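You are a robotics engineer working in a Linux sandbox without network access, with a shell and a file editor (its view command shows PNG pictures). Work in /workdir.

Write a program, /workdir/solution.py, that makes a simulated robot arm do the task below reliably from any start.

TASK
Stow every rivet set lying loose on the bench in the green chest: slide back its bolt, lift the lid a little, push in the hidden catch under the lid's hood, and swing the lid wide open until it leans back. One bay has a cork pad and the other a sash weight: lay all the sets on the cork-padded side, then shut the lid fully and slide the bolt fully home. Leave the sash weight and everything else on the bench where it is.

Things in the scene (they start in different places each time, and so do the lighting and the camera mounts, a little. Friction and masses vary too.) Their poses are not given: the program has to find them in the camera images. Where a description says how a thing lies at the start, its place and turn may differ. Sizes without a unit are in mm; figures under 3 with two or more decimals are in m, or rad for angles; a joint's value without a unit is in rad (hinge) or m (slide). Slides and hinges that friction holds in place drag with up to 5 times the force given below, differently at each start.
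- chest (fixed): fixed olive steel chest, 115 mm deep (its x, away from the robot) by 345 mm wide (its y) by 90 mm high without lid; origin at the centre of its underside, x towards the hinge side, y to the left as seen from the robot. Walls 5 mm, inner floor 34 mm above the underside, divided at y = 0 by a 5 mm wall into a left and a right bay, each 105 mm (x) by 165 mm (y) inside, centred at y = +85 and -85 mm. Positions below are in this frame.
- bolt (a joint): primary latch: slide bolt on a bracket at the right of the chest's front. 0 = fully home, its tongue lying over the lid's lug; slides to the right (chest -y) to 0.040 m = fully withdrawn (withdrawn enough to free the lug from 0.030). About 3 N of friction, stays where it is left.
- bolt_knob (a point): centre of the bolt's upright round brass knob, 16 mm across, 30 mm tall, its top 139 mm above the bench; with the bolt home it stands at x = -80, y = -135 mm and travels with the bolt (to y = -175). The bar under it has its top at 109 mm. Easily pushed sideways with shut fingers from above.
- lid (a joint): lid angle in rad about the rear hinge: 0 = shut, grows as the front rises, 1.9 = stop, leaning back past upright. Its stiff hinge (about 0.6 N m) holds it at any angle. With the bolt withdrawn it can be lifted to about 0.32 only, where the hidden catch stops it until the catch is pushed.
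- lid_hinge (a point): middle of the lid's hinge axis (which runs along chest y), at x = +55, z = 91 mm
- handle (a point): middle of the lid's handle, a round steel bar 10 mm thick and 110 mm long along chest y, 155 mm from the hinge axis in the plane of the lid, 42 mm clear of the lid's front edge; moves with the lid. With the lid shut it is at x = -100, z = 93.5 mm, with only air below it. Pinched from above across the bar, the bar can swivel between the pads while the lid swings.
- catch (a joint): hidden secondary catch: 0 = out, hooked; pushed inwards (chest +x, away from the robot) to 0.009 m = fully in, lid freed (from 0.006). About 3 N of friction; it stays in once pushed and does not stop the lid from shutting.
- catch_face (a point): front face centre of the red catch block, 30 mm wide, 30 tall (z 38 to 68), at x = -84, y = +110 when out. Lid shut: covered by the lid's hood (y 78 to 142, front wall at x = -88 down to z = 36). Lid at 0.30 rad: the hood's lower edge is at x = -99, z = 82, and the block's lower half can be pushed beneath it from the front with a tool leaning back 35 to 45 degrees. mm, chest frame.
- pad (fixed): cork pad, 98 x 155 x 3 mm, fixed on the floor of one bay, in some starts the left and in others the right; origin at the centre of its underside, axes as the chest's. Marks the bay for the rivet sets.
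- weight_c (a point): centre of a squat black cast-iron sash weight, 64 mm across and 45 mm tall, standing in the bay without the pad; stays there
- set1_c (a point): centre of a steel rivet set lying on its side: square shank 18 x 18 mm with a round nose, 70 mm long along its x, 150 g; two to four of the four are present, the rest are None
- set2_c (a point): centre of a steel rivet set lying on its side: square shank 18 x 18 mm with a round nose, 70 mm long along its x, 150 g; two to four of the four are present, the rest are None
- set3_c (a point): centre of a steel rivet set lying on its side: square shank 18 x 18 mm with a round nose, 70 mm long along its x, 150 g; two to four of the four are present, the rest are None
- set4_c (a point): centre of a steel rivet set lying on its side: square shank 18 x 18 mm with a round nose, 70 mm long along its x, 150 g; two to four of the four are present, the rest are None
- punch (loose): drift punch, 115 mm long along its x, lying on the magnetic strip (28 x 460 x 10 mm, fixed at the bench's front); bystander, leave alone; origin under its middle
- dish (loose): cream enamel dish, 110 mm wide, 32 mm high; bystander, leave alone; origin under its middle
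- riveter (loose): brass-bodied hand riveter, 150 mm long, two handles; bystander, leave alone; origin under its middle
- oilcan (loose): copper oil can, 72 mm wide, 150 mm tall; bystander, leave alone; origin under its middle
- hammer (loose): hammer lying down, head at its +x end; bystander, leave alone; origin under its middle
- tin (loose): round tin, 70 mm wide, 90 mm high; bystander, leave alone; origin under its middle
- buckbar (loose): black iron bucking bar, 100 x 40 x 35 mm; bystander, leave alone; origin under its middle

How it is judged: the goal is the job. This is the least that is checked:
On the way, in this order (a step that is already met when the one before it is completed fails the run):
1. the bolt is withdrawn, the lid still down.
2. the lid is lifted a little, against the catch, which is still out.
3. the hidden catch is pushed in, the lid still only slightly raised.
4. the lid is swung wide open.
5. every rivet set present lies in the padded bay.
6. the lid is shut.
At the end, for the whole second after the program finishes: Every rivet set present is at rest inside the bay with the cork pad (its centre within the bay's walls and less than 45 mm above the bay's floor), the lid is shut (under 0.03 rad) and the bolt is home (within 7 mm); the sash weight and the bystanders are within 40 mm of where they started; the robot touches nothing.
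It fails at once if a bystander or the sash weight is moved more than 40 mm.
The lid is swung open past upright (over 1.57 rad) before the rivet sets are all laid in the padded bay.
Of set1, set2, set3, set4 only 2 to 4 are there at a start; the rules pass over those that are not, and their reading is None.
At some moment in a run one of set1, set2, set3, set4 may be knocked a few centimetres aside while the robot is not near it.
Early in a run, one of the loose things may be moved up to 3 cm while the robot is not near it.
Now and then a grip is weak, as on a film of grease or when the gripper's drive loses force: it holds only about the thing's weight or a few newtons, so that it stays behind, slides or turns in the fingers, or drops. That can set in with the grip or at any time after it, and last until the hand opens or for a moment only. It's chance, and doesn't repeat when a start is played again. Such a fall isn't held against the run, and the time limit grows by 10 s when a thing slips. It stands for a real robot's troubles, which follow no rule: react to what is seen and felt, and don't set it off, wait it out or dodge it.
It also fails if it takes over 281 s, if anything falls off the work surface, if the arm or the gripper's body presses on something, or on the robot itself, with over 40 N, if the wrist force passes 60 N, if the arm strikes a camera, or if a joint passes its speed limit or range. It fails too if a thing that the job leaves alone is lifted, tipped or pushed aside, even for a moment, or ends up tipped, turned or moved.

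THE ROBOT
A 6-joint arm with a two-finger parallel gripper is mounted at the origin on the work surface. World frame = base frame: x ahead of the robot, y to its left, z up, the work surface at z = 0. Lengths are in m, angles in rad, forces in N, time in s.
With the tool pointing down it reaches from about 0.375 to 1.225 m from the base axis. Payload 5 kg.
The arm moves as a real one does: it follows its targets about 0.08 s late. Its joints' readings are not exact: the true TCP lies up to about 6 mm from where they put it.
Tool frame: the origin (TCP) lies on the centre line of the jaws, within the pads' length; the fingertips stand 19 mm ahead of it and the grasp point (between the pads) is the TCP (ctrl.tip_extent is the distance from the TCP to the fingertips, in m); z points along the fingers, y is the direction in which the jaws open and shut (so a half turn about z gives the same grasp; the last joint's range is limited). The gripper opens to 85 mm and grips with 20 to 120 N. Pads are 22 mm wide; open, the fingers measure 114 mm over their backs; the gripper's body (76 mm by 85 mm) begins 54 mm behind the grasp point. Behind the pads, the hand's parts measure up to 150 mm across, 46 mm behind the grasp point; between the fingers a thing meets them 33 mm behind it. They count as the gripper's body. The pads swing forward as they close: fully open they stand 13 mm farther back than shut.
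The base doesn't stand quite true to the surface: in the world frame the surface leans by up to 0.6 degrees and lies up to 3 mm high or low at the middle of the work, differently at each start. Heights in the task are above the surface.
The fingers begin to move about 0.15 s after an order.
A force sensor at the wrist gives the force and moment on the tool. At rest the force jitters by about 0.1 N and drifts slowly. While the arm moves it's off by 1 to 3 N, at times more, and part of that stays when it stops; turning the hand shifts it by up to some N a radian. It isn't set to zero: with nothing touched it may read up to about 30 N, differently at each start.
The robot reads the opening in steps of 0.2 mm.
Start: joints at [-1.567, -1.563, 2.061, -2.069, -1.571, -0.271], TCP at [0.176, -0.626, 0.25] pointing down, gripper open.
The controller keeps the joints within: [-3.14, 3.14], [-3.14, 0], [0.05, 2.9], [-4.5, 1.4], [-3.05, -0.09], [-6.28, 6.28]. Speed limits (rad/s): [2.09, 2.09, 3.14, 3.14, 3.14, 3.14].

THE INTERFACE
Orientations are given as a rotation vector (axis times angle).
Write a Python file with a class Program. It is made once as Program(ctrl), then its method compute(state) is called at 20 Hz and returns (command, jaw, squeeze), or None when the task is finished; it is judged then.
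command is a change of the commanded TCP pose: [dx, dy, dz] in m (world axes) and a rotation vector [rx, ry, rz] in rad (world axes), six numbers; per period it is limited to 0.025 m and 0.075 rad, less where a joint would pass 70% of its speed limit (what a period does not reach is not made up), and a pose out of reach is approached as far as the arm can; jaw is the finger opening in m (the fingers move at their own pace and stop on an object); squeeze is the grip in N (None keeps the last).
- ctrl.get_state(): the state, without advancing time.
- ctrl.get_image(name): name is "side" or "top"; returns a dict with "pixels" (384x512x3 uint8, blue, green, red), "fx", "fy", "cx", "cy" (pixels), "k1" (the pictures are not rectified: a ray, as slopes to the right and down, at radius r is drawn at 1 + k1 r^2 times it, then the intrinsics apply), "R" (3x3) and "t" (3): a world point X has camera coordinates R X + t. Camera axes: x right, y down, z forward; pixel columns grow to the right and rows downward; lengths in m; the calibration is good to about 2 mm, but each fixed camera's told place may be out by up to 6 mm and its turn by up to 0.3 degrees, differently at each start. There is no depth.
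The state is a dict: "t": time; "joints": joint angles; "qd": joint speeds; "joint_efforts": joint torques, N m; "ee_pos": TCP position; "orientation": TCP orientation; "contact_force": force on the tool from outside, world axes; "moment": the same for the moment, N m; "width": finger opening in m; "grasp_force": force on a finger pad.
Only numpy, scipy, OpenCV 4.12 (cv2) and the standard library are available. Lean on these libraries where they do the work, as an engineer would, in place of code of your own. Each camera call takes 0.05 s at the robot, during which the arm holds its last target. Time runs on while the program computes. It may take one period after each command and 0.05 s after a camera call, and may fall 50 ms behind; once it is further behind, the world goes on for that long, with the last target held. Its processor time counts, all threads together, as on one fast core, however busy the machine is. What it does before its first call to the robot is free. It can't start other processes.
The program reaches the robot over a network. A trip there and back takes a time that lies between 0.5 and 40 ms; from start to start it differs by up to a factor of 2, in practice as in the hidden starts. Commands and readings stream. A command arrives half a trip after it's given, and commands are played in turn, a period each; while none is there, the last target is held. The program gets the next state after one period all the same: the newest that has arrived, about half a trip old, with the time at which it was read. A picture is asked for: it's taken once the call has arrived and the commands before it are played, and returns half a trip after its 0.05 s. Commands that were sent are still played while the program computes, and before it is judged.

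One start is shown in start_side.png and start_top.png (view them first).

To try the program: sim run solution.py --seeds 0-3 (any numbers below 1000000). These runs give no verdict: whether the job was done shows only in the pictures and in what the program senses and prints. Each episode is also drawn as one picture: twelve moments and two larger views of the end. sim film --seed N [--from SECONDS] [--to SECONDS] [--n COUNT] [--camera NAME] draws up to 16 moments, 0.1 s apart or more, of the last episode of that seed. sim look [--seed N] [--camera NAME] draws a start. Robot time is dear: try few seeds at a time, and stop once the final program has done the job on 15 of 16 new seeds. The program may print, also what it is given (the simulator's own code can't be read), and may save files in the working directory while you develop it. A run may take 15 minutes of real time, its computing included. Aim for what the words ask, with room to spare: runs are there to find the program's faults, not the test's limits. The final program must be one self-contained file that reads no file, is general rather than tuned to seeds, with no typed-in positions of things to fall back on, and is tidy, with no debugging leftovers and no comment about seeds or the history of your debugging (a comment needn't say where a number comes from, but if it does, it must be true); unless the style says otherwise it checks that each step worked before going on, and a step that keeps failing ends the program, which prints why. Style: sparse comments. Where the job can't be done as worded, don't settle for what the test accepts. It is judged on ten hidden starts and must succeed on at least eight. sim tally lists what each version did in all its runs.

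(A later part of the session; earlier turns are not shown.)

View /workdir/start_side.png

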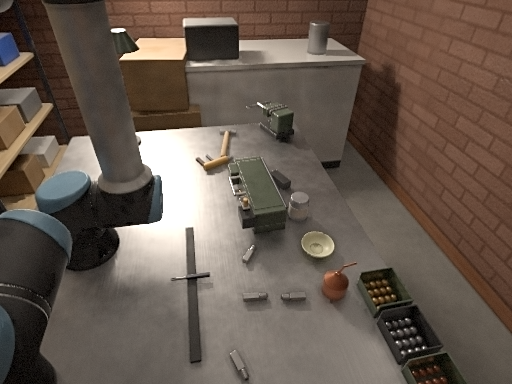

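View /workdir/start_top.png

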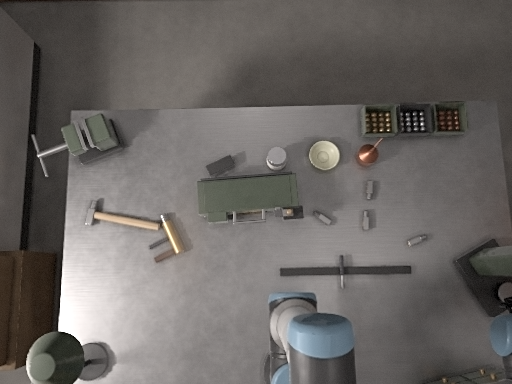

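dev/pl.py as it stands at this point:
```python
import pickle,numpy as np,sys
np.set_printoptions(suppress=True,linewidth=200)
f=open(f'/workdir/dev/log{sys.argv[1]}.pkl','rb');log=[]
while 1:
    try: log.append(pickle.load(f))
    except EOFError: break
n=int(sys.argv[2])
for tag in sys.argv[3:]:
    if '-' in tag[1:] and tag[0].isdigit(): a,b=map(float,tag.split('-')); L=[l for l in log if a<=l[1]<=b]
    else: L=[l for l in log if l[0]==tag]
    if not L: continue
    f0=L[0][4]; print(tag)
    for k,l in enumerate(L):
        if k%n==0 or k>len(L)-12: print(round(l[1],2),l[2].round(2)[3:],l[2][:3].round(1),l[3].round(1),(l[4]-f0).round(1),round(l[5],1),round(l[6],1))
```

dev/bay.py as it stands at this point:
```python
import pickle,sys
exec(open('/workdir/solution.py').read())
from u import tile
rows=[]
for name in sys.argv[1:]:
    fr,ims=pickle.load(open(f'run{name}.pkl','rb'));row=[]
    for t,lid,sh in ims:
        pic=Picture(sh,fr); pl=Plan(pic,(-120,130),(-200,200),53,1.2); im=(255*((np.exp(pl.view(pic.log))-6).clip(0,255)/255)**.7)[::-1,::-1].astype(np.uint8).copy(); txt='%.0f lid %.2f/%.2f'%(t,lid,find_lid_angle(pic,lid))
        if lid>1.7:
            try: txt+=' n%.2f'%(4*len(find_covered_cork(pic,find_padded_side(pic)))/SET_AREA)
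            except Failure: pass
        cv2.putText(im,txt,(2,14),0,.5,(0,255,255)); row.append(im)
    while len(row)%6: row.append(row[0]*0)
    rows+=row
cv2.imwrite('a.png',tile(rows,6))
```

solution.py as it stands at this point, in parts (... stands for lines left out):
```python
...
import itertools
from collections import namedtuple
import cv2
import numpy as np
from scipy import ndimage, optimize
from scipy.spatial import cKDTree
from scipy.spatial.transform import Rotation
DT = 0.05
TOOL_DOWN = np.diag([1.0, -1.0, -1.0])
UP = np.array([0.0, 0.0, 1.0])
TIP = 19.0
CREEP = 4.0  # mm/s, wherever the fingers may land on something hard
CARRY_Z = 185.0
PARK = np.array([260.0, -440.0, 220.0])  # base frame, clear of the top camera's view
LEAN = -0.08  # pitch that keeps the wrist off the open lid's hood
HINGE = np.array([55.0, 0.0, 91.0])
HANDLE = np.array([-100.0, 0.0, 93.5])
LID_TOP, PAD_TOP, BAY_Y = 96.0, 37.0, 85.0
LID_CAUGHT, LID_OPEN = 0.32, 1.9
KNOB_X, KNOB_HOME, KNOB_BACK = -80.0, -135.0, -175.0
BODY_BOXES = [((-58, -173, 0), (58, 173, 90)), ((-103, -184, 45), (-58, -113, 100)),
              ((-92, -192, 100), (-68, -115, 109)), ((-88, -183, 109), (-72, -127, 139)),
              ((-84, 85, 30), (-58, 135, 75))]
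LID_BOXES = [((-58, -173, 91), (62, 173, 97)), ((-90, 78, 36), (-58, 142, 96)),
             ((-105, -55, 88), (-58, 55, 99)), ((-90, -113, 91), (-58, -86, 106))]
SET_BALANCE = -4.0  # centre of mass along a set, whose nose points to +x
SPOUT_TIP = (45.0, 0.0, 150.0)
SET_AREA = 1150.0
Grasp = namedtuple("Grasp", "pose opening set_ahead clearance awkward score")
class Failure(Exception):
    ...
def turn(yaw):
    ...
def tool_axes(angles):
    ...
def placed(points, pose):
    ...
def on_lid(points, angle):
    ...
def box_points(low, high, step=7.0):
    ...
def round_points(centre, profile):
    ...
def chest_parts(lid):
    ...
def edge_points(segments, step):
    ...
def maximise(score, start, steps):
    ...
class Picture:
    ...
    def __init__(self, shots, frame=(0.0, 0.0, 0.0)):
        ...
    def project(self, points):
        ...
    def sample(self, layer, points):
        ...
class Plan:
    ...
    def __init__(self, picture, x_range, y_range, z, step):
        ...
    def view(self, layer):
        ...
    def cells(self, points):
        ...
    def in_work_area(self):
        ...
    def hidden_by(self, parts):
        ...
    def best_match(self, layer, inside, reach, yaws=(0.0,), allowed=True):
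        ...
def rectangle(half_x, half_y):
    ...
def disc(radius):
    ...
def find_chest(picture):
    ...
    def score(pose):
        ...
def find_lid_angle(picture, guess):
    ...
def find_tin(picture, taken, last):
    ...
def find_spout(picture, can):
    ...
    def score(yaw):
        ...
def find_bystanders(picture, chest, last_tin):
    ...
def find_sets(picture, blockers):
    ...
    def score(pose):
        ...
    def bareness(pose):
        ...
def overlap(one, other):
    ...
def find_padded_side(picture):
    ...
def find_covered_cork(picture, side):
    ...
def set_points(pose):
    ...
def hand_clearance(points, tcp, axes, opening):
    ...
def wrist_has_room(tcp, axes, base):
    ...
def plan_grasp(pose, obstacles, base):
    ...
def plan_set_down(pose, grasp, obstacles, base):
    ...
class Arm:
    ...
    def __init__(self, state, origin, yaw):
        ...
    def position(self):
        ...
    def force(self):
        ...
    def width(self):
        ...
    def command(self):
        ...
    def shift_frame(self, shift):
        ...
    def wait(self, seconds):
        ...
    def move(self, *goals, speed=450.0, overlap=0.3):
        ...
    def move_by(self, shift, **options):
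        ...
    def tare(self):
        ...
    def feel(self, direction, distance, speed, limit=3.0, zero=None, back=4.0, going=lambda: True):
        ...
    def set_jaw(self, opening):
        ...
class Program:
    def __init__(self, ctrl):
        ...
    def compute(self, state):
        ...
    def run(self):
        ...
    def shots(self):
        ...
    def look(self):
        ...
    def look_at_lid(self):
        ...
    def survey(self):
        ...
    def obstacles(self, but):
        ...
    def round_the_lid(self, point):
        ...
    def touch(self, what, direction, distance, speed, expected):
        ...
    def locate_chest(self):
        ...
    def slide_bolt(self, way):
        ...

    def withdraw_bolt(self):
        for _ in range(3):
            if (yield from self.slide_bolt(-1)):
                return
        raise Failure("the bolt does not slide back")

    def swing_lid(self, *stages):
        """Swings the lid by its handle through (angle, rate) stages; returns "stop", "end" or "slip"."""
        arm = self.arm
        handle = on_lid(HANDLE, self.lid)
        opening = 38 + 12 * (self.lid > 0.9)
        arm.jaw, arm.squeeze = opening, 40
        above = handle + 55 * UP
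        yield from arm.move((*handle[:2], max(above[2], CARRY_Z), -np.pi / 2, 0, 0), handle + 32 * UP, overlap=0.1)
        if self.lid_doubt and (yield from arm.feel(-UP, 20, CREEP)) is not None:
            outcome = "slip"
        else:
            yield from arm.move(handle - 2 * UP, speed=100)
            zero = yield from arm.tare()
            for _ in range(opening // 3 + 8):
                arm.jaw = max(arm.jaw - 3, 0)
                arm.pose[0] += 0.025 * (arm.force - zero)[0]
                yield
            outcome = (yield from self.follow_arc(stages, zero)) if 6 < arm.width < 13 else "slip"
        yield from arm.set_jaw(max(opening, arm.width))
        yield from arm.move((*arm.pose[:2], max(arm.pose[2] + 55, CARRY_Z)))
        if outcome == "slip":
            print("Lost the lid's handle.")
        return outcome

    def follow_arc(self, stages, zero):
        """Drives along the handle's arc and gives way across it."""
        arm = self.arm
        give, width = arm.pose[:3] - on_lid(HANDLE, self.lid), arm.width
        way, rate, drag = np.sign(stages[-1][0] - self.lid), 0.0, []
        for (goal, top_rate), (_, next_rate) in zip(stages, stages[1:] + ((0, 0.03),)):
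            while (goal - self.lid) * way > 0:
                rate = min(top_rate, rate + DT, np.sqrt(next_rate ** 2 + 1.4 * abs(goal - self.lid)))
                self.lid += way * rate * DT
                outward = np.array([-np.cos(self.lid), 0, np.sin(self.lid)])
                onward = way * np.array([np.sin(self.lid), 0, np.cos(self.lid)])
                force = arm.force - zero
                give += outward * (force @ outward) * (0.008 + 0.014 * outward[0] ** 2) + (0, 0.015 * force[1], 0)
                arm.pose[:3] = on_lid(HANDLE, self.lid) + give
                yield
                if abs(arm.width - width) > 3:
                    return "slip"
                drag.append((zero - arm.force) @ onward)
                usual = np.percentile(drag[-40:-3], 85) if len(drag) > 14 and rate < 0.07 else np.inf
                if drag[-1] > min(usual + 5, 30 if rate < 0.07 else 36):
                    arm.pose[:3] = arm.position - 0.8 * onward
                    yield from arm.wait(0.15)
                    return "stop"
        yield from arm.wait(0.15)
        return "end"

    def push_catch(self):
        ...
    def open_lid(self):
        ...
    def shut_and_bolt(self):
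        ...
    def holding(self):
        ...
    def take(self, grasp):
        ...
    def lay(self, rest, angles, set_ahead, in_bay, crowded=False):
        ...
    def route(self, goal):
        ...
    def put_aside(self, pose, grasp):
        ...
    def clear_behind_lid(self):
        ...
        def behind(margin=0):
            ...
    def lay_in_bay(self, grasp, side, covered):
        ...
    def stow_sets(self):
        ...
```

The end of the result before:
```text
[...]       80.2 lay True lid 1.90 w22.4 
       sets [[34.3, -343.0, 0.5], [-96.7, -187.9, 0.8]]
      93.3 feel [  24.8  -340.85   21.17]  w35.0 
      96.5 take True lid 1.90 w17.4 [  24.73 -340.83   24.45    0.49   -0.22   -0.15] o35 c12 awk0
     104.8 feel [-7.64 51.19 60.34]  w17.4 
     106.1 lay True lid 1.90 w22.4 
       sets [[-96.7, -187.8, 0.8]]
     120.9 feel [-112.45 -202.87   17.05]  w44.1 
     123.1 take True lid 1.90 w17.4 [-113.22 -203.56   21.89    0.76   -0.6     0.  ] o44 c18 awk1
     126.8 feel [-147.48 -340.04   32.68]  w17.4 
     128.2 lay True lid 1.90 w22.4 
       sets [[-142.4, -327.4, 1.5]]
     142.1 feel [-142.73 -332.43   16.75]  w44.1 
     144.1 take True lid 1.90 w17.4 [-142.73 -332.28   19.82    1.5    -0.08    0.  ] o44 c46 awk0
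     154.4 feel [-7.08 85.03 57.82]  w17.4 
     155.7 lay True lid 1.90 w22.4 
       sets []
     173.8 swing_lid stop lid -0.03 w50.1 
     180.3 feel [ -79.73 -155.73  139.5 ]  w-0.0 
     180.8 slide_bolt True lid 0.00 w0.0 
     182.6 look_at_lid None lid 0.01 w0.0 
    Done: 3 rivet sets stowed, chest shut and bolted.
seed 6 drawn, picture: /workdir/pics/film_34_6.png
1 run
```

```bash
cd /workdir/dev; python3 pl.py 51_18 3 60.4-61.8 72.5-75;python3 pl.py 51_18 10 32-46; python3 pl.py 62_6 2 125.5-127.2;  python3 bay.py 51_18 62_6
```

View /workdir/dev/a.png

```text
60.4-61.8
60.42 [-1.57  0.    0.  ] [-86.2   0.1 151.9] [-88.4   0.  147.9] [0. 0. 0.] 8.9 39.0
60.58 [-1.57  0.    0.  ] [-83.2   0.1 158.1] [-87.3   0.  150.7] [-0.4  0.7 -0.6] 8.9 38.9
60.73 [-1.57  0.    0.  ] [-78.3   0.1 167.4] [-84.6   0.  156.5] [-4.8  0.4  1.4] 8.9 39.0
60.88 [-1.57  0.    0.  ] [-72.3   0.1 177.4] [-80.2   0.1 165.3] [-9.5  0.   4. ] 8.9 39.1
61.02 [-1.57  0.    0.  ] [-65.7   0.1 187. ] [-74.3   0.1 175.3] [-10.6  -0.6   5.9] 8.9 39.1
61.17 [-1.57  0.    0.  ] [-58.4   0.1 196. ] [-67.6   0.1 185. ] [-9.9  0.3  5.7] 8.9 39.0
61.27 [-1.57  0.    0.  ] [-53.1   0.1 201.6] [-62.8   0.1 191.2] [-9.3  0.1  5.8] 8.9 39.0
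61.33 [-1.57  0.    0.  ] [-50.4   0.1 204.4] [-60.3   0.1 194.2] [-9.3  0.1  7.4] 8.9 39.1
61.38 [-1.57  0.    0.  ] [-47.6   0.1 207.1] [-57.7   0.1 197.1] [-11.2  -0.5   8.9] 8.9 39.1
61.42 [-1.57  0.    0.  ] [-44.8   0.1 209.7] [-55.    0.1 200. ] [-15.8  -0.5  13.1] 9.3 22.3
61.48 [-1.57  0.    0.  ] [-44.8   0.1 209.7] [-51.9   0.1 203. ] [ 1.8 -0.2  6.2] 15.9 0.4
61.52 [-1.57  0.    0.  ] [-44.8   0.1 209.7] [-48.6   0.1 206.1] [ 2.9 -0.5  7.3] 23.4 0.0
61.58 [-1.57  0.    0.  ] [-44.8   0.1 209.7] [-46.    0.1 208.6] [3.7 0.2 8.3] 30.8 0.0
61.62 [-1.57  0.    0.  ] [-44.8   0.1 209.7] [-44.8   0.1 209.7] [3.1 0.2 7.3] 37.3 0.0
61.67 [-1.57  0.    0.  ] [-44.8   0.1 209.7] [-44.6   0.1 209.9] [2.6 0.2 6.9] 37.9 0.0
61.73 [-1.57  0.    0.  ] [-44.8   0.1 209.7] [-44.7   0.1 209.8] [2.5 0.2 6.8] 38.1 0.0
61.77 [-1.57  0.    0.  ] [-44.8   0.1 209.7] [-44.7   0.1 209.8] [2.4 0.1 7. ] 38.1 0.0
72.5-75
72.54 [-1.57  0.    0.  ] [-50.6   0.  219.9] [-50.6  -0.  220.5] [0. 0. 0.] 38.1 0.0
72.69 [-1.57  0.    0.  ] [-50.6   0.  219.3] [-50.6  -0.  219.9] [0.1 0.  0.2] 38.1 0.0
72.84 [-1.57  0.    0.  ] [-50.6   0.  218.7] [-50.6  -0.  219.3] [-0.1 -0.1  0.1] 38.1 0.0
72.99 [-1.57  0.    0.  ] [-50.6   0.  218.1] [-50.6  -0.  218.7] [-0.1 -0.1  0.1] 38.1 0.0
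73.14 [-1.57  0.    0.  ] [-50.6   0.  217.5] [-50.6  -0.  218.1] [-0.  -0.2  0.2] 38.1 0.0
73.29 [-1.57  0.    0.  ] [-50.6   0.  216.9] [-50.6  -0.  217.5] [-0.1 -0.2  0. ] 38.1 0.0
73.44 [-1.57  0.    0.  ] [-50.6   0.  216.5] [-50.6  -0.  216.9] [-0.  -0.4  0.2] 38.1 0.0
73.59 [-1.57  0.    0.  ] [-50.6   0.  214.7] [-50.7  -0.  216.5] [-0.  -0.2  0.3] 38.1 0.0
73.74 [-1.57  0.    0.  ] [-50.6   0.  202.7] [-50.5   0.  214.8] [-0.1 -0.3  1.5] 38.1 0.0
73.89 [-1.57  0.    0.  ] [-50.6   0.  202.5] [-50.8  -0.  204.2] [-0.  -0.5 -1.1] 38.1 0.0
74.04 [-1.57  0.    0.  ] [-50.6   0.  202.5] [-50.7  -0.  202.4] [-0.1 -0.2  0.4] 38.1 0.0
74.19 [-1.57  0.    0.  ] [-50.6   0.  202.5] [-50.7  -0.  202.5] [-0.1 -0.   0.3] 38.1 0.0
74.29 [-1.57  0.    0.  ] [-50.6   0.  202.5] [-50.6  -0.  202.5] [-0.3 -0.1  0.2] 38.1 0.0
74.34 [-1.57  0.    0.  ] [-50.6   0.  202.5] [-50.6  -0.  202.5] [-0.2 -0.3  0.3] 38.1 0.0
74.39 [-1.57  0.    0.  ] [-50.6   0.  202.5] [-50.6  -0.  202.5] [-0.3 -0.2  0.3] 37.5 0.0
74.44 [-1.57  0.    0.  ] [-50.6   0.  202.5] [-50.7  -0.  202.5] [-0.3 -0.1  0.2] 34.6 0.0
74.49 [-1.57  0.    0.  ] [-50.6   0.  202.5] [-50.6  -0.  202.5] [-0.1 -0.1  0.2] 31.5 0.0
74.54 [-1.57  0.    0.  ] [-50.6   0.  202.5] [-50.7  -0.  202.5] [-0.2 -0.1  0.1] 28.6 0.0
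74.59 [-1.57  0.    0.  ] [-50.6   0.  202.5] [-50.7  -0.  202.5] [-0.3 -0.2  0.2] 25.5 0.0
74.64 [-1.57  0.    0.  ] [-50.7   0.  202.5] [-50.7  -0.  202.5] [-0.3 -0.2  0.3] 22.6 0.0
74.69 [-1.57  0.    0.  ] [-50.7   0.  202.5] [-50.7  -0.  202.5] [-0.2 -0.3  0.2] 19.5 0.0
74.74 [-1.57  0.    0.  ] [-51.2   0.  202.5] [-51.    0.  202.3] [-22.   -1.6  16.7] 16.8 11.2
74.79 [-1.57  0.    0.  ] [-52.4   0.  202.5] [-51.7   0.1 202.2] [-49.2  -5.1  41.1] 14.1 24.9
32-46
32.01 [-0.5  0.   0. ] [-213.3 -648.5  217.6] [-213.3 -648.5  217.6] [0. 0. 0.] 38.1 0.0
32.77 [-0.62  0.    0.  ] [-200.2 -575.9  214. ] [-207.1 -614.8  216. ] [-0.5 -1.   1.4] 38.1 0.0
33.27 [-0.93  0.    0.  ] [-166.6 -390.7  204.7] [-178.7 -459.5  208.2] [-0.3 -0.6 -0.5] 38.1 0.0
33.77 [-1.28  0.    0.  ] [-127.6 -175.7  193.8] [-139.4 -244.   197.4] [-0.8  0.9  0.6] 38.1 0.0
34.27 [-1.53  0.    0.  ] [-100.7  -27.2  186.4] [-107.2  -64.2  188.3] [-0.3  1.2 -0.8] 38.1 0.0
34.77 [-1.57  0.    0.  ] [-95.7   0.  162.4] [-95.4  -0.  181.4] [-1.4  1.1  1.3] 38.1 0.0
35.27 [-1.57  0.    0.  ] [-95.7   0.  159.1] [-95.7  -0.  159.3] [-1.2  1.3  0.3] 38.1 0.0
35.77 [-1.57  0.    0.  ] [-95.7   0.  157.1] [-95.7  -0.  157.7] [-1.3  1.4  0.2] 38.1 0.0
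36.27 [-1.57  0.    0.  ] [-95.7   0.  155.1] [-95.7  -0.  155.7] [-1.4  1.3  0.2] 38.1 0.0
36.77 [-1.57  0.    0.  ] [-95.7   0.  153.1] [-95.7  -0.  153.7] [-1.3  1.5  0.3] 38.1 0.0
37.27 [-1.57  0.    0.  ] [-95.7   0.  151.1] [-95.7  -0.  151.7] [-1.5  1.4  0.3] 38.1 0.0
37.77 [-1.57  0.    0.  ] [-95.7   0.  149.1] [-95.7  -0.  149.7] [-1.3  1.4  0.4] 38.1 0.0
38.27 [-1.57  0.    0.  ] [-95.7   0.  147.1] [-95.7  -0.  147.7] [-1.4  1.5  0.3] 38.1 0.0
38.77 [-1.57  0.    0.  ] [-95.7   0.  145.1] [-95.7  -0.  145.7] [-1.5  1.3  0.2] 38.1 0.0
39.27 [-1.57  0.    0.  ] [-95.7   0.  143.1] [-95.7  -0.  143.7] [-1.2  1.4  0.3] 38.1 0.0
39.77 [-1.57  0.    0.  ] [-95.7   0.  141.1] [-95.7  -0.  141.7] [-1.2  1.5  0.1] 38.1 0.0
40.27 [-1.57  0.    0.  ] [-95.7   0.  139.3] [-95.7  -0.  139.7] [-1.4  1.3  0.2] 38.1 0.0
40.77 [-1.57  0.    0.  ] [-95.7   0.  125.3] [-95.9  -0.  125.6] [-1.4  1.  -0.5] 38.1 0.0
41.27 [-1.57  0.    0.  ] [-95.7   0.  125.3] [-95.7  -0.  125.3] [-1.3  1.3  0.1] 34.6 0.0
41.77 [-1.57  0.    0.  ] [-96.5   0.  125.3] [-96.6  -0.  124.8] [-8.8  1.4  2.1] 8.7 40.4
42.27 [-1.57  0.    0.  ] [-95.5   0.1 127.8] [-96.4  -0.  126.2] [-2.6  1.3 -5.9] 8.7 39.6
42.77 [-1.57  0.    0.  ] [-94.8   0.  130.8] [-95.7  -0.  129.2] [-3.2  1.4 -6.3] 8.7 39.6
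43.27 [-1.57  0.    0.  ] [-94.    0.  133.8] [-95.   -0.  132.1] [-3.7  1.2 -7.1] 8.7 39.5
43.77 [-1.57  0.    0.  ] [-93.1   0.1 136.8] [-94.2  -0.  135.1] [-3.9  1.7 -7.1] 8.7 39.5
44.27 [-1.57  0.    0.  ] [-92.2   0.1 139.7] [-93.4  -0.  138. ] [-4.5  1.6 -7.3] 8.7 39.4
44.77 [-1.57  0.    0.  ] [-91.3   0.1 142.7] [-92.5  -0.  140.9] [-4.2  1.3 -7.4] 8.7 39.3
45.27 [-1.57  0.    0.  ] [-90.3   0.1 145.6] [-91.6   0.  143.9] [-4.6  1.6 -7.3] 8.7 39.2
45.48 [-1.57  0.    0.  ] [-91.6   0.  143.9] [-91.3   0.  144.8] [  1.6   3.1 -20.1] 8.7 38.5
45.52 [-1.57  0.    0.  ] [-91.6   0.  143.9] [-91.4   0.  144.6] [  1.5   2.9 -10.7] 8.7 39.6
45.58 [-1.57  0.    0.  ] [-91.6   0.  143.9] [-91.6   0.  144.1] [-1.3  1.8  0.4] 8.7 40.9
45.62 [-1.57  0.    0.  ] [-91.6   0.  143.9] [-91.7   0.  143.9] [-0.9  2.   0.5] 8.7 40.9
45.67 [-1.57  0.    0.  ] [-91.6   0.  143.9] [-91.7   0.  143.8] [-1.1  2.   0.8] 8.7 40.9
45.73 [-1.57  0.    0.  ] [-91.6   0.  143.9] [-91.7   0.  143.8] [-1.4  1.9  0.7] 8.7 40.9
45.77 [-1.57  0.    0.  ] [-91.6   0.  143.9] [-91.7   0.  143.8] [-0.   2.2 -1.7] 9.3 24.2
45.83 [-1.57  0.    0.  ] [-91.6   0.  143.9] [-91.7   0.  143.8] [-1.5  1.3  0. ] 15.7 0.0
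45.88 [-1.57  0.    0.  ] [-91.6   0.  143.9] [-91.7   0.  143.9] [-1.5  1.3  0.1] 23.2 0.0
45.92 [-1.57  0.    0.  ] [-91.6   0.  143.9] [-91.7   0.  143.9] [-1.6  1.3  0.1] 30.6 0.0
45.98 [-1.57  0.    0.  ] [-91.6   0.  143.9] [-91.7   0.  143.9] [-1.5  1.4  0.1] 37.3 0.0
125.5-127.2
125.54 [ 1.5 -0.6  0. ] [-148.2 -350.6   48.2] [-148.3 -350.5   48.1] [0. 0. 0.] 17.4 23.5
125.64 [ 1.5 -0.6  0. ] [-148.2 -349.9   47.2] [-148.3 -350.5   48.1] [ 0.1 -0.2 -0. ] 17.4 23.5
125.74 [ 1.5 -0.6  0. ] [-148.1 -348.5   45.2] [-148.2 -350.4   47.8] [-0.1 -0.3  0.6] 17.4 23.6
125.84 [ 1.5 -0.6  0. ] [-148.  -347.2   43.2] [-148.2 -349.2   46.1] [0.1 0.1 0.2] 17.4 23.6
125.94 [ 1.5 -0.6  0. ] [-147.9 -345.8   41.2] [-148.1 -347.8   44.1] [-0.1 -0.   0. ] 17.4 23.6
126.04 [ 1.5 -0.6  0. ] [-147.8 -344.4   39.2] [-148.  -346.4   42.1] [-0.  -0.2  0.3] 17.4 23.6
126.14 [ 1.5 -0.6  0. ] [-147.7 -343.1   37.2] [-147.9 -345.    40. ] [ 0.1 -0.4  0. ] 17.4 23.6
126.24 [ 1.5 -0.6  0. ] [-147.6 -341.7   35.2] [-147.8 -343.7   38.1] [ 0.3 -0.1 -0.1] 17.4 23.6
126.34 [ 1.5 -0.6  0. ] [-147.5 -340.3   33.2] [-147.7 -342.3   36. ] [-0.1 -0.2 -0.1] 17.4 23.6
126.44 [ 1.5 -0.6  0. ] [-147.5 -340.3   33.2] [-147.6 -340.9   34.1] [-0.1 -0.1 -0.3] 17.4 23.6
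126.54 [ 1.5 -0.6  0. ] [-147.5 -340.    32.7] [-147.6 -340.2   33.1] [-0.2  0.1  0.1] 17.4 23.6
126.64 [ 1.5 -0.6  0. ] [-147.4 -339.4   31.8] [-147.6 -340.2   33. ] [-0.2 -0.4  1.7] 17.4 23.7
126.69 [ 1.5 -0.6  0. ] [-147.5 -340.3   33.1] [-147.5 -340.    32.7] [-0.3 -1.1  4.5] 17.4 23.9
126.74 [ 1.5 -0.6  0. ] [-147.5 -340.3   33.1] [-147.4 -339.9   32.4] [-0.5 -1.6  7.5] 17.4 24.3
126.79 [ 1.5 -0.6  0. ] [-147.5 -340.3   33.1] [-147.4 -339.9   32.5] [0.2 1.3 5. ] 17.4 23.9
126.84 [ 1.5 -0.6  0. ] [-147.5 -340.3   33.1] [-147.5 -340.1   32.9] [-0.   0.4  2.1] 17.4 23.8
126.89 [ 1.5 -0.6  0. ] [-147.5 -340.3   33.1] [-147.5 -340.2   33. ] [0.1 0.1 1.1] 17.4 23.7
126.94 [ 1.5 -0.6  0. ] [-147.5 -340.3   33.1] [-147.5 -340.3   33. ] [0.  0.1 0.8] 17.4 23.7
126.99 [ 1.5 -0.6  0. ] [-147.5 -340.3   33.1] [-147.5 -340.3   33. ] [-0.1  0.   1.9] 19.9 0.0
127.04 [ 1.5 -0.6  0. ] [-147.5 -340.3   33.1] [-147.5 -340.3   33.1] [0.  0.  1.8] 22.4 0.0
127.09 [ 1.5 -0.6  0. ] [-147.5 -340.9   34. ] [-147.5 -340.3   33.1] [ 0.  -0.1  1.8] 22.4 0.0
127.14 [ 1.5 -0.6  0. ] [-147.7 -342.8   36.8] [-147.5 -340.3   33.1] [-0.  -0.   1.8] 22.4 0.0
127.19 [ 1.5 -0.6  0. ] [-147.9 -345.6   40.9] [-147.6 -340.4   33.4] [-0.1  0.4  1.4] 22.4 0.0
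```

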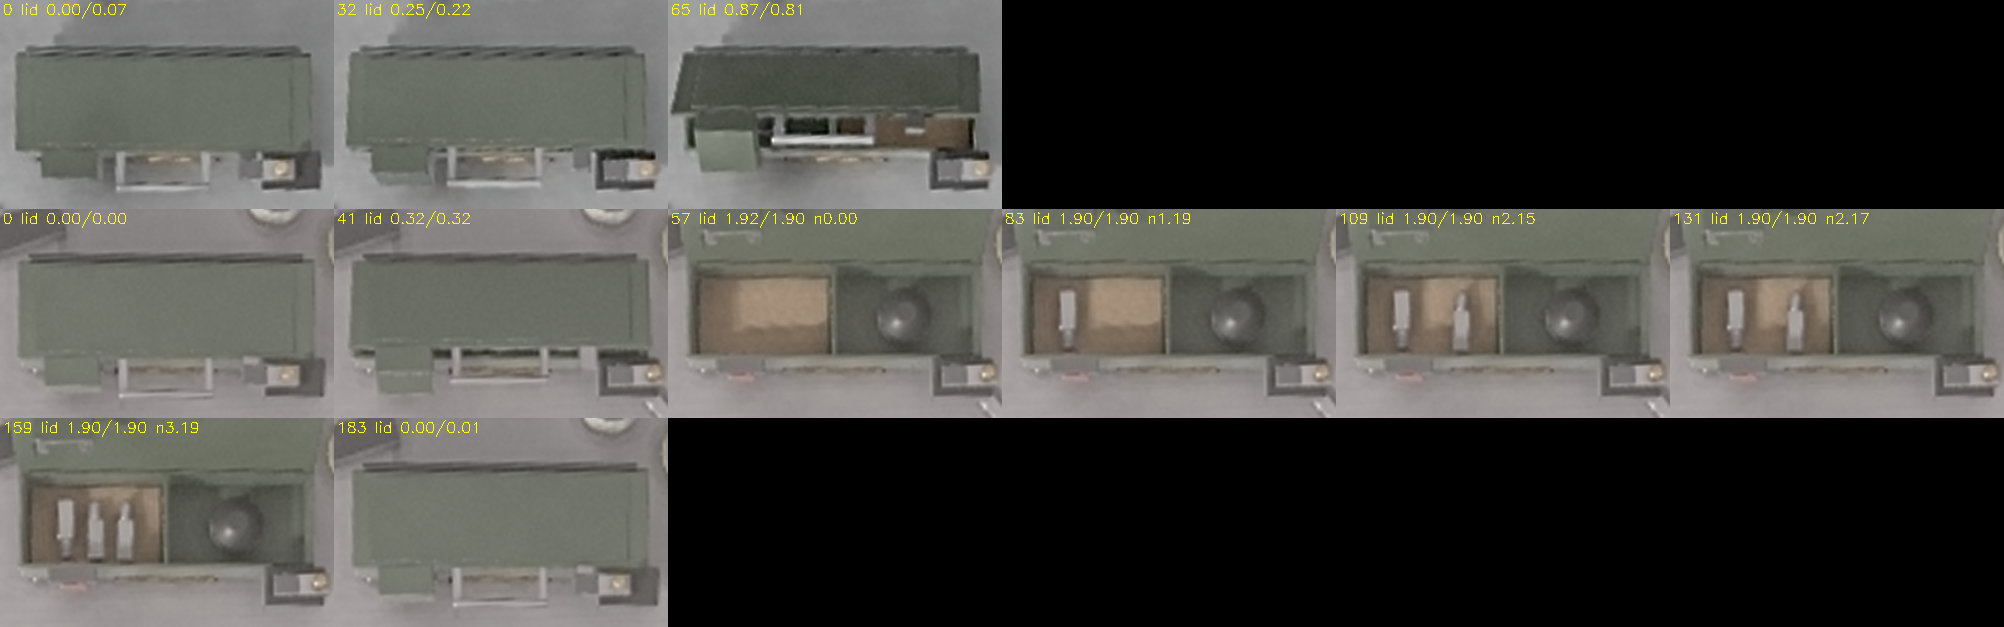

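```bash
cd /workdir; cat > dev/ed.py <<'E'
s=open('/workdir/solution.py').read()
def between(a,b,new):
    global s
    i=s.index(a); j=s.index(b,i); s=s[:i]+new+s[j:]
def rep(a,b):
    global s
    assert s.count(a)==1,(a,s.count(a)); s=s.replace(a,b)
def save(): open('/workdir/solution.py','w').write(s)
E
python3 - <<'E'
exec(open('/workdir/dev/ed.py').read())
between("    def swing_lid(","    def follow_arc",'''    def swing_lid(self, *stages):
        """Swings the lid by its handle through (angle, rate) stages; returns "stop", "end" or "slip"."""
        arm = self.arm
        opening = 38 + 8 * (self.lid > 0.9)
        outcome = "slip"
        if (yield from self.straddle_handle(opening)):
            zero = yield from arm.tare()
            for _ in range(opening // 3 + 8):
                arm.jaw = max(arm.jaw - 3, 0)
                arm.pose[0] += 0.025 * (arm.force - zero)[0]
                yield
            arm.squeeze = 40
            yield from arm.wait(0.25)
            if 6 < arm.width < 13:
                outcome = yield from self.follow_arc(stages, zero)
        yield from arm.set_jaw(max(opening, arm.width))
        yield from arm.move((*arm.pose[:2], max(arm.pose[2] + 55, CARRY_Z)))
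        if outcome == "slip":
            print("Lost the lid's handle.")
        return outcome

    def straddle_handle(self, opening):
        """Centres the open fingers on the bar, feeling for it if only the camera has told where it is."""
        arm = self.arm
        handle = on_lid(HANDLE, self.lid)
        arm.jaw, arm.squeeze = opening, 20
        yield from arm.move((*handle[:2], max(handle[2] + 55, CARRY_Z), -np.pi / 2, 0, 0), handle + 32 * UP, overlap=0.1)
        if self.lid_doubt:
            if (yield from arm.feel(-UP, 15, CREEP)) is not None:
                return False
            yield from arm.move(handle + (5 - opening / 4, 0, 0), speed=60)
            contact = yield from arm.feel((-1, 0, 0), opening / 2 + 4, 8)
            if contact is None:
                return False
            bar_x = contact[0] + arm.width / 2 - 4.2
            if self.lid > 0.5:
                self.lid = optimize.brentq(lambda angle: on_lid(HANDLE, angle)[0] - bar_x, 0, np.pi)
            handle = np.r_[bar_x, on_lid(HANDLE, self.lid)[1:]]
        yield from arm.move(handle - 2 * UP, speed=100)
        return True

''')
rep("handle + (5 - opening / 4, 0, 0), speed=60","handle, speed=60")
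rep("opening / 2 + 4, 8)","opening / 2 + 10, 10)")
save()
E
sim run dev/slip.py --seeds 22| grep -v "feel None"
```

```text
seed 22: ran (225.94 s, 4.53 s of it while the program computed)
  peaks (forces smoothed over 0.04 s; joint_speed as a share of its limit): {'wrist_N': 34.43, 'joint_speed': 0.65}
  printed:
       sets [[45.0, -455.1, 5.8], [14.7, -378.3, 3.0]]
    name 51_18
       8.8 feel [-19.95 100.02 117.37]  w0.0 
      13.0 feel [-92.32 115.01 104.85]  w0.0 
      16.5 feel [-20.02 189.08 105.05]  w-0.0 
      22.4 feel [ -80.1  -156.51  138.86]  w-0.0 
      23.0 slide_bolt True lid 0.00 w0.0 
       pinch offset [-0.04  0.   -1.92] lid 0.00
    Lost the lid's handle.
      29.8 swing_lid slip lid 0.25 w38.1 
      32.3 look_at_lid None lid 0.22 w38.1 
      42.0 feel [-110.92   -0.    127.37]  w38.1 
       pinch offset [-0.88  0.02 -2.16] lid 0.22
      48.3 swing_lid stop lid 0.36 w38.1 
      54.7 feel [-94.11 115.83  49.71]  w-0.0 
      57.8 push_catch True lid 0.32 w0.0 
       pinch offset [-0.02  0.   -1.95] lid 0.32
    Lost the lid's handle.
      64.4 swing_lid slip lid 0.87 w38.1 
      67.2 look_at_lid None lid 0.81 w38.1 
      77.2 feel [-69.27  -0.01 204.59]  w38.1 
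       pinch offset [-0.6   0.04 -1.91] lid 0.77
    Lost the lid's handle.
      81.7 swing_lid slip lid 1.51 w38.1 
      84.3 look_at_lid None lid 1.32 w38.1 
      92.9 feel [ 15.48  -0.01 241.77]  w46.0 
       pinch offset [-0.2   0.03 -1.87] lid 1.42
     100.0 swing_lid stop lid 1.91 w46.0 
     102.7 look_at_lid None lid 1.90 w46.0 
       sets [[34.2, -444.1, 5.8], [15.1, -378.5, 3.0]]
     113.2 feel [  29.87 -442.05   18.65]  w44.1 
     115.1 take True lid 1.90 w17.4 [  29.8  -442.     19.82   -0.46   -0.08    0.  ] o44 c14 awk0
     123.6 feel [ -7.04 -60.    58.14]  w17.4 
     124.8 lay True lid 1.90 w22.4 
       sets [[15.1, -378.5, 3.0]]
     137.2 feel [  18.19 -379.     18.31]  w44.1 
     139.1 take True lid 1.90 w17.4 [  18.16 -378.96   19.82   -0.14   -0.08    0.  ] o44 c100 awk0
     147.2 feel [   0.95 -109.99   58.21]  w17.4 
     148.5 lay True lid 1.90 w22.4 
       sets []
       pinch offset [-0.07  0.01 -1.92] lid 1.90
    Lost the lid's handle.
     160.8 swing_lid slip lid 1.08 w46.0 
     163.4 look_at_lid None lid 1.19 w46.0 
     174.3 feel [-22.26   0.01 236.  ]  w46.0 
       pinch offset [-0.33  0.05 -1.84] lid 1.17
    Lost the lid's handle.
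     179.2 swing_lid slip lid 0.40 w46.0 
     181.7 look_at_lid None lid 0.51 w46.0 
     191.7 feel [-96.31   0.01 168.94]  w38.1 
       pinch offset [-0.68  0.04 -2.1 ] lid 0.48
    Lost the lid's handle.
     195.9 swing_lid slip lid 0.15 w38.1 
     198.4 look_at_lid None lid 0.21 w38.1 
     208.2 feel [-110.93    0.    125.79]  w38.1 
       pinch offset [-0.66  0.04 -2.18] lid 0.21
     215.4 swing_lid stop lid 0.00 w38.1 
     221.8 feel [ -79.87 -156.27  139.24]  w-0.0 
     222.4 slide_bolt True lid 0.00 w0.0 
     224.3 look_at_lid None lid 0.06 w0.0 
    Done: 2 rivet sets stowed, chest shut and bolted.
seed 22 drawn, picture: /workdir/pics/film_35_22.png
1 run
```

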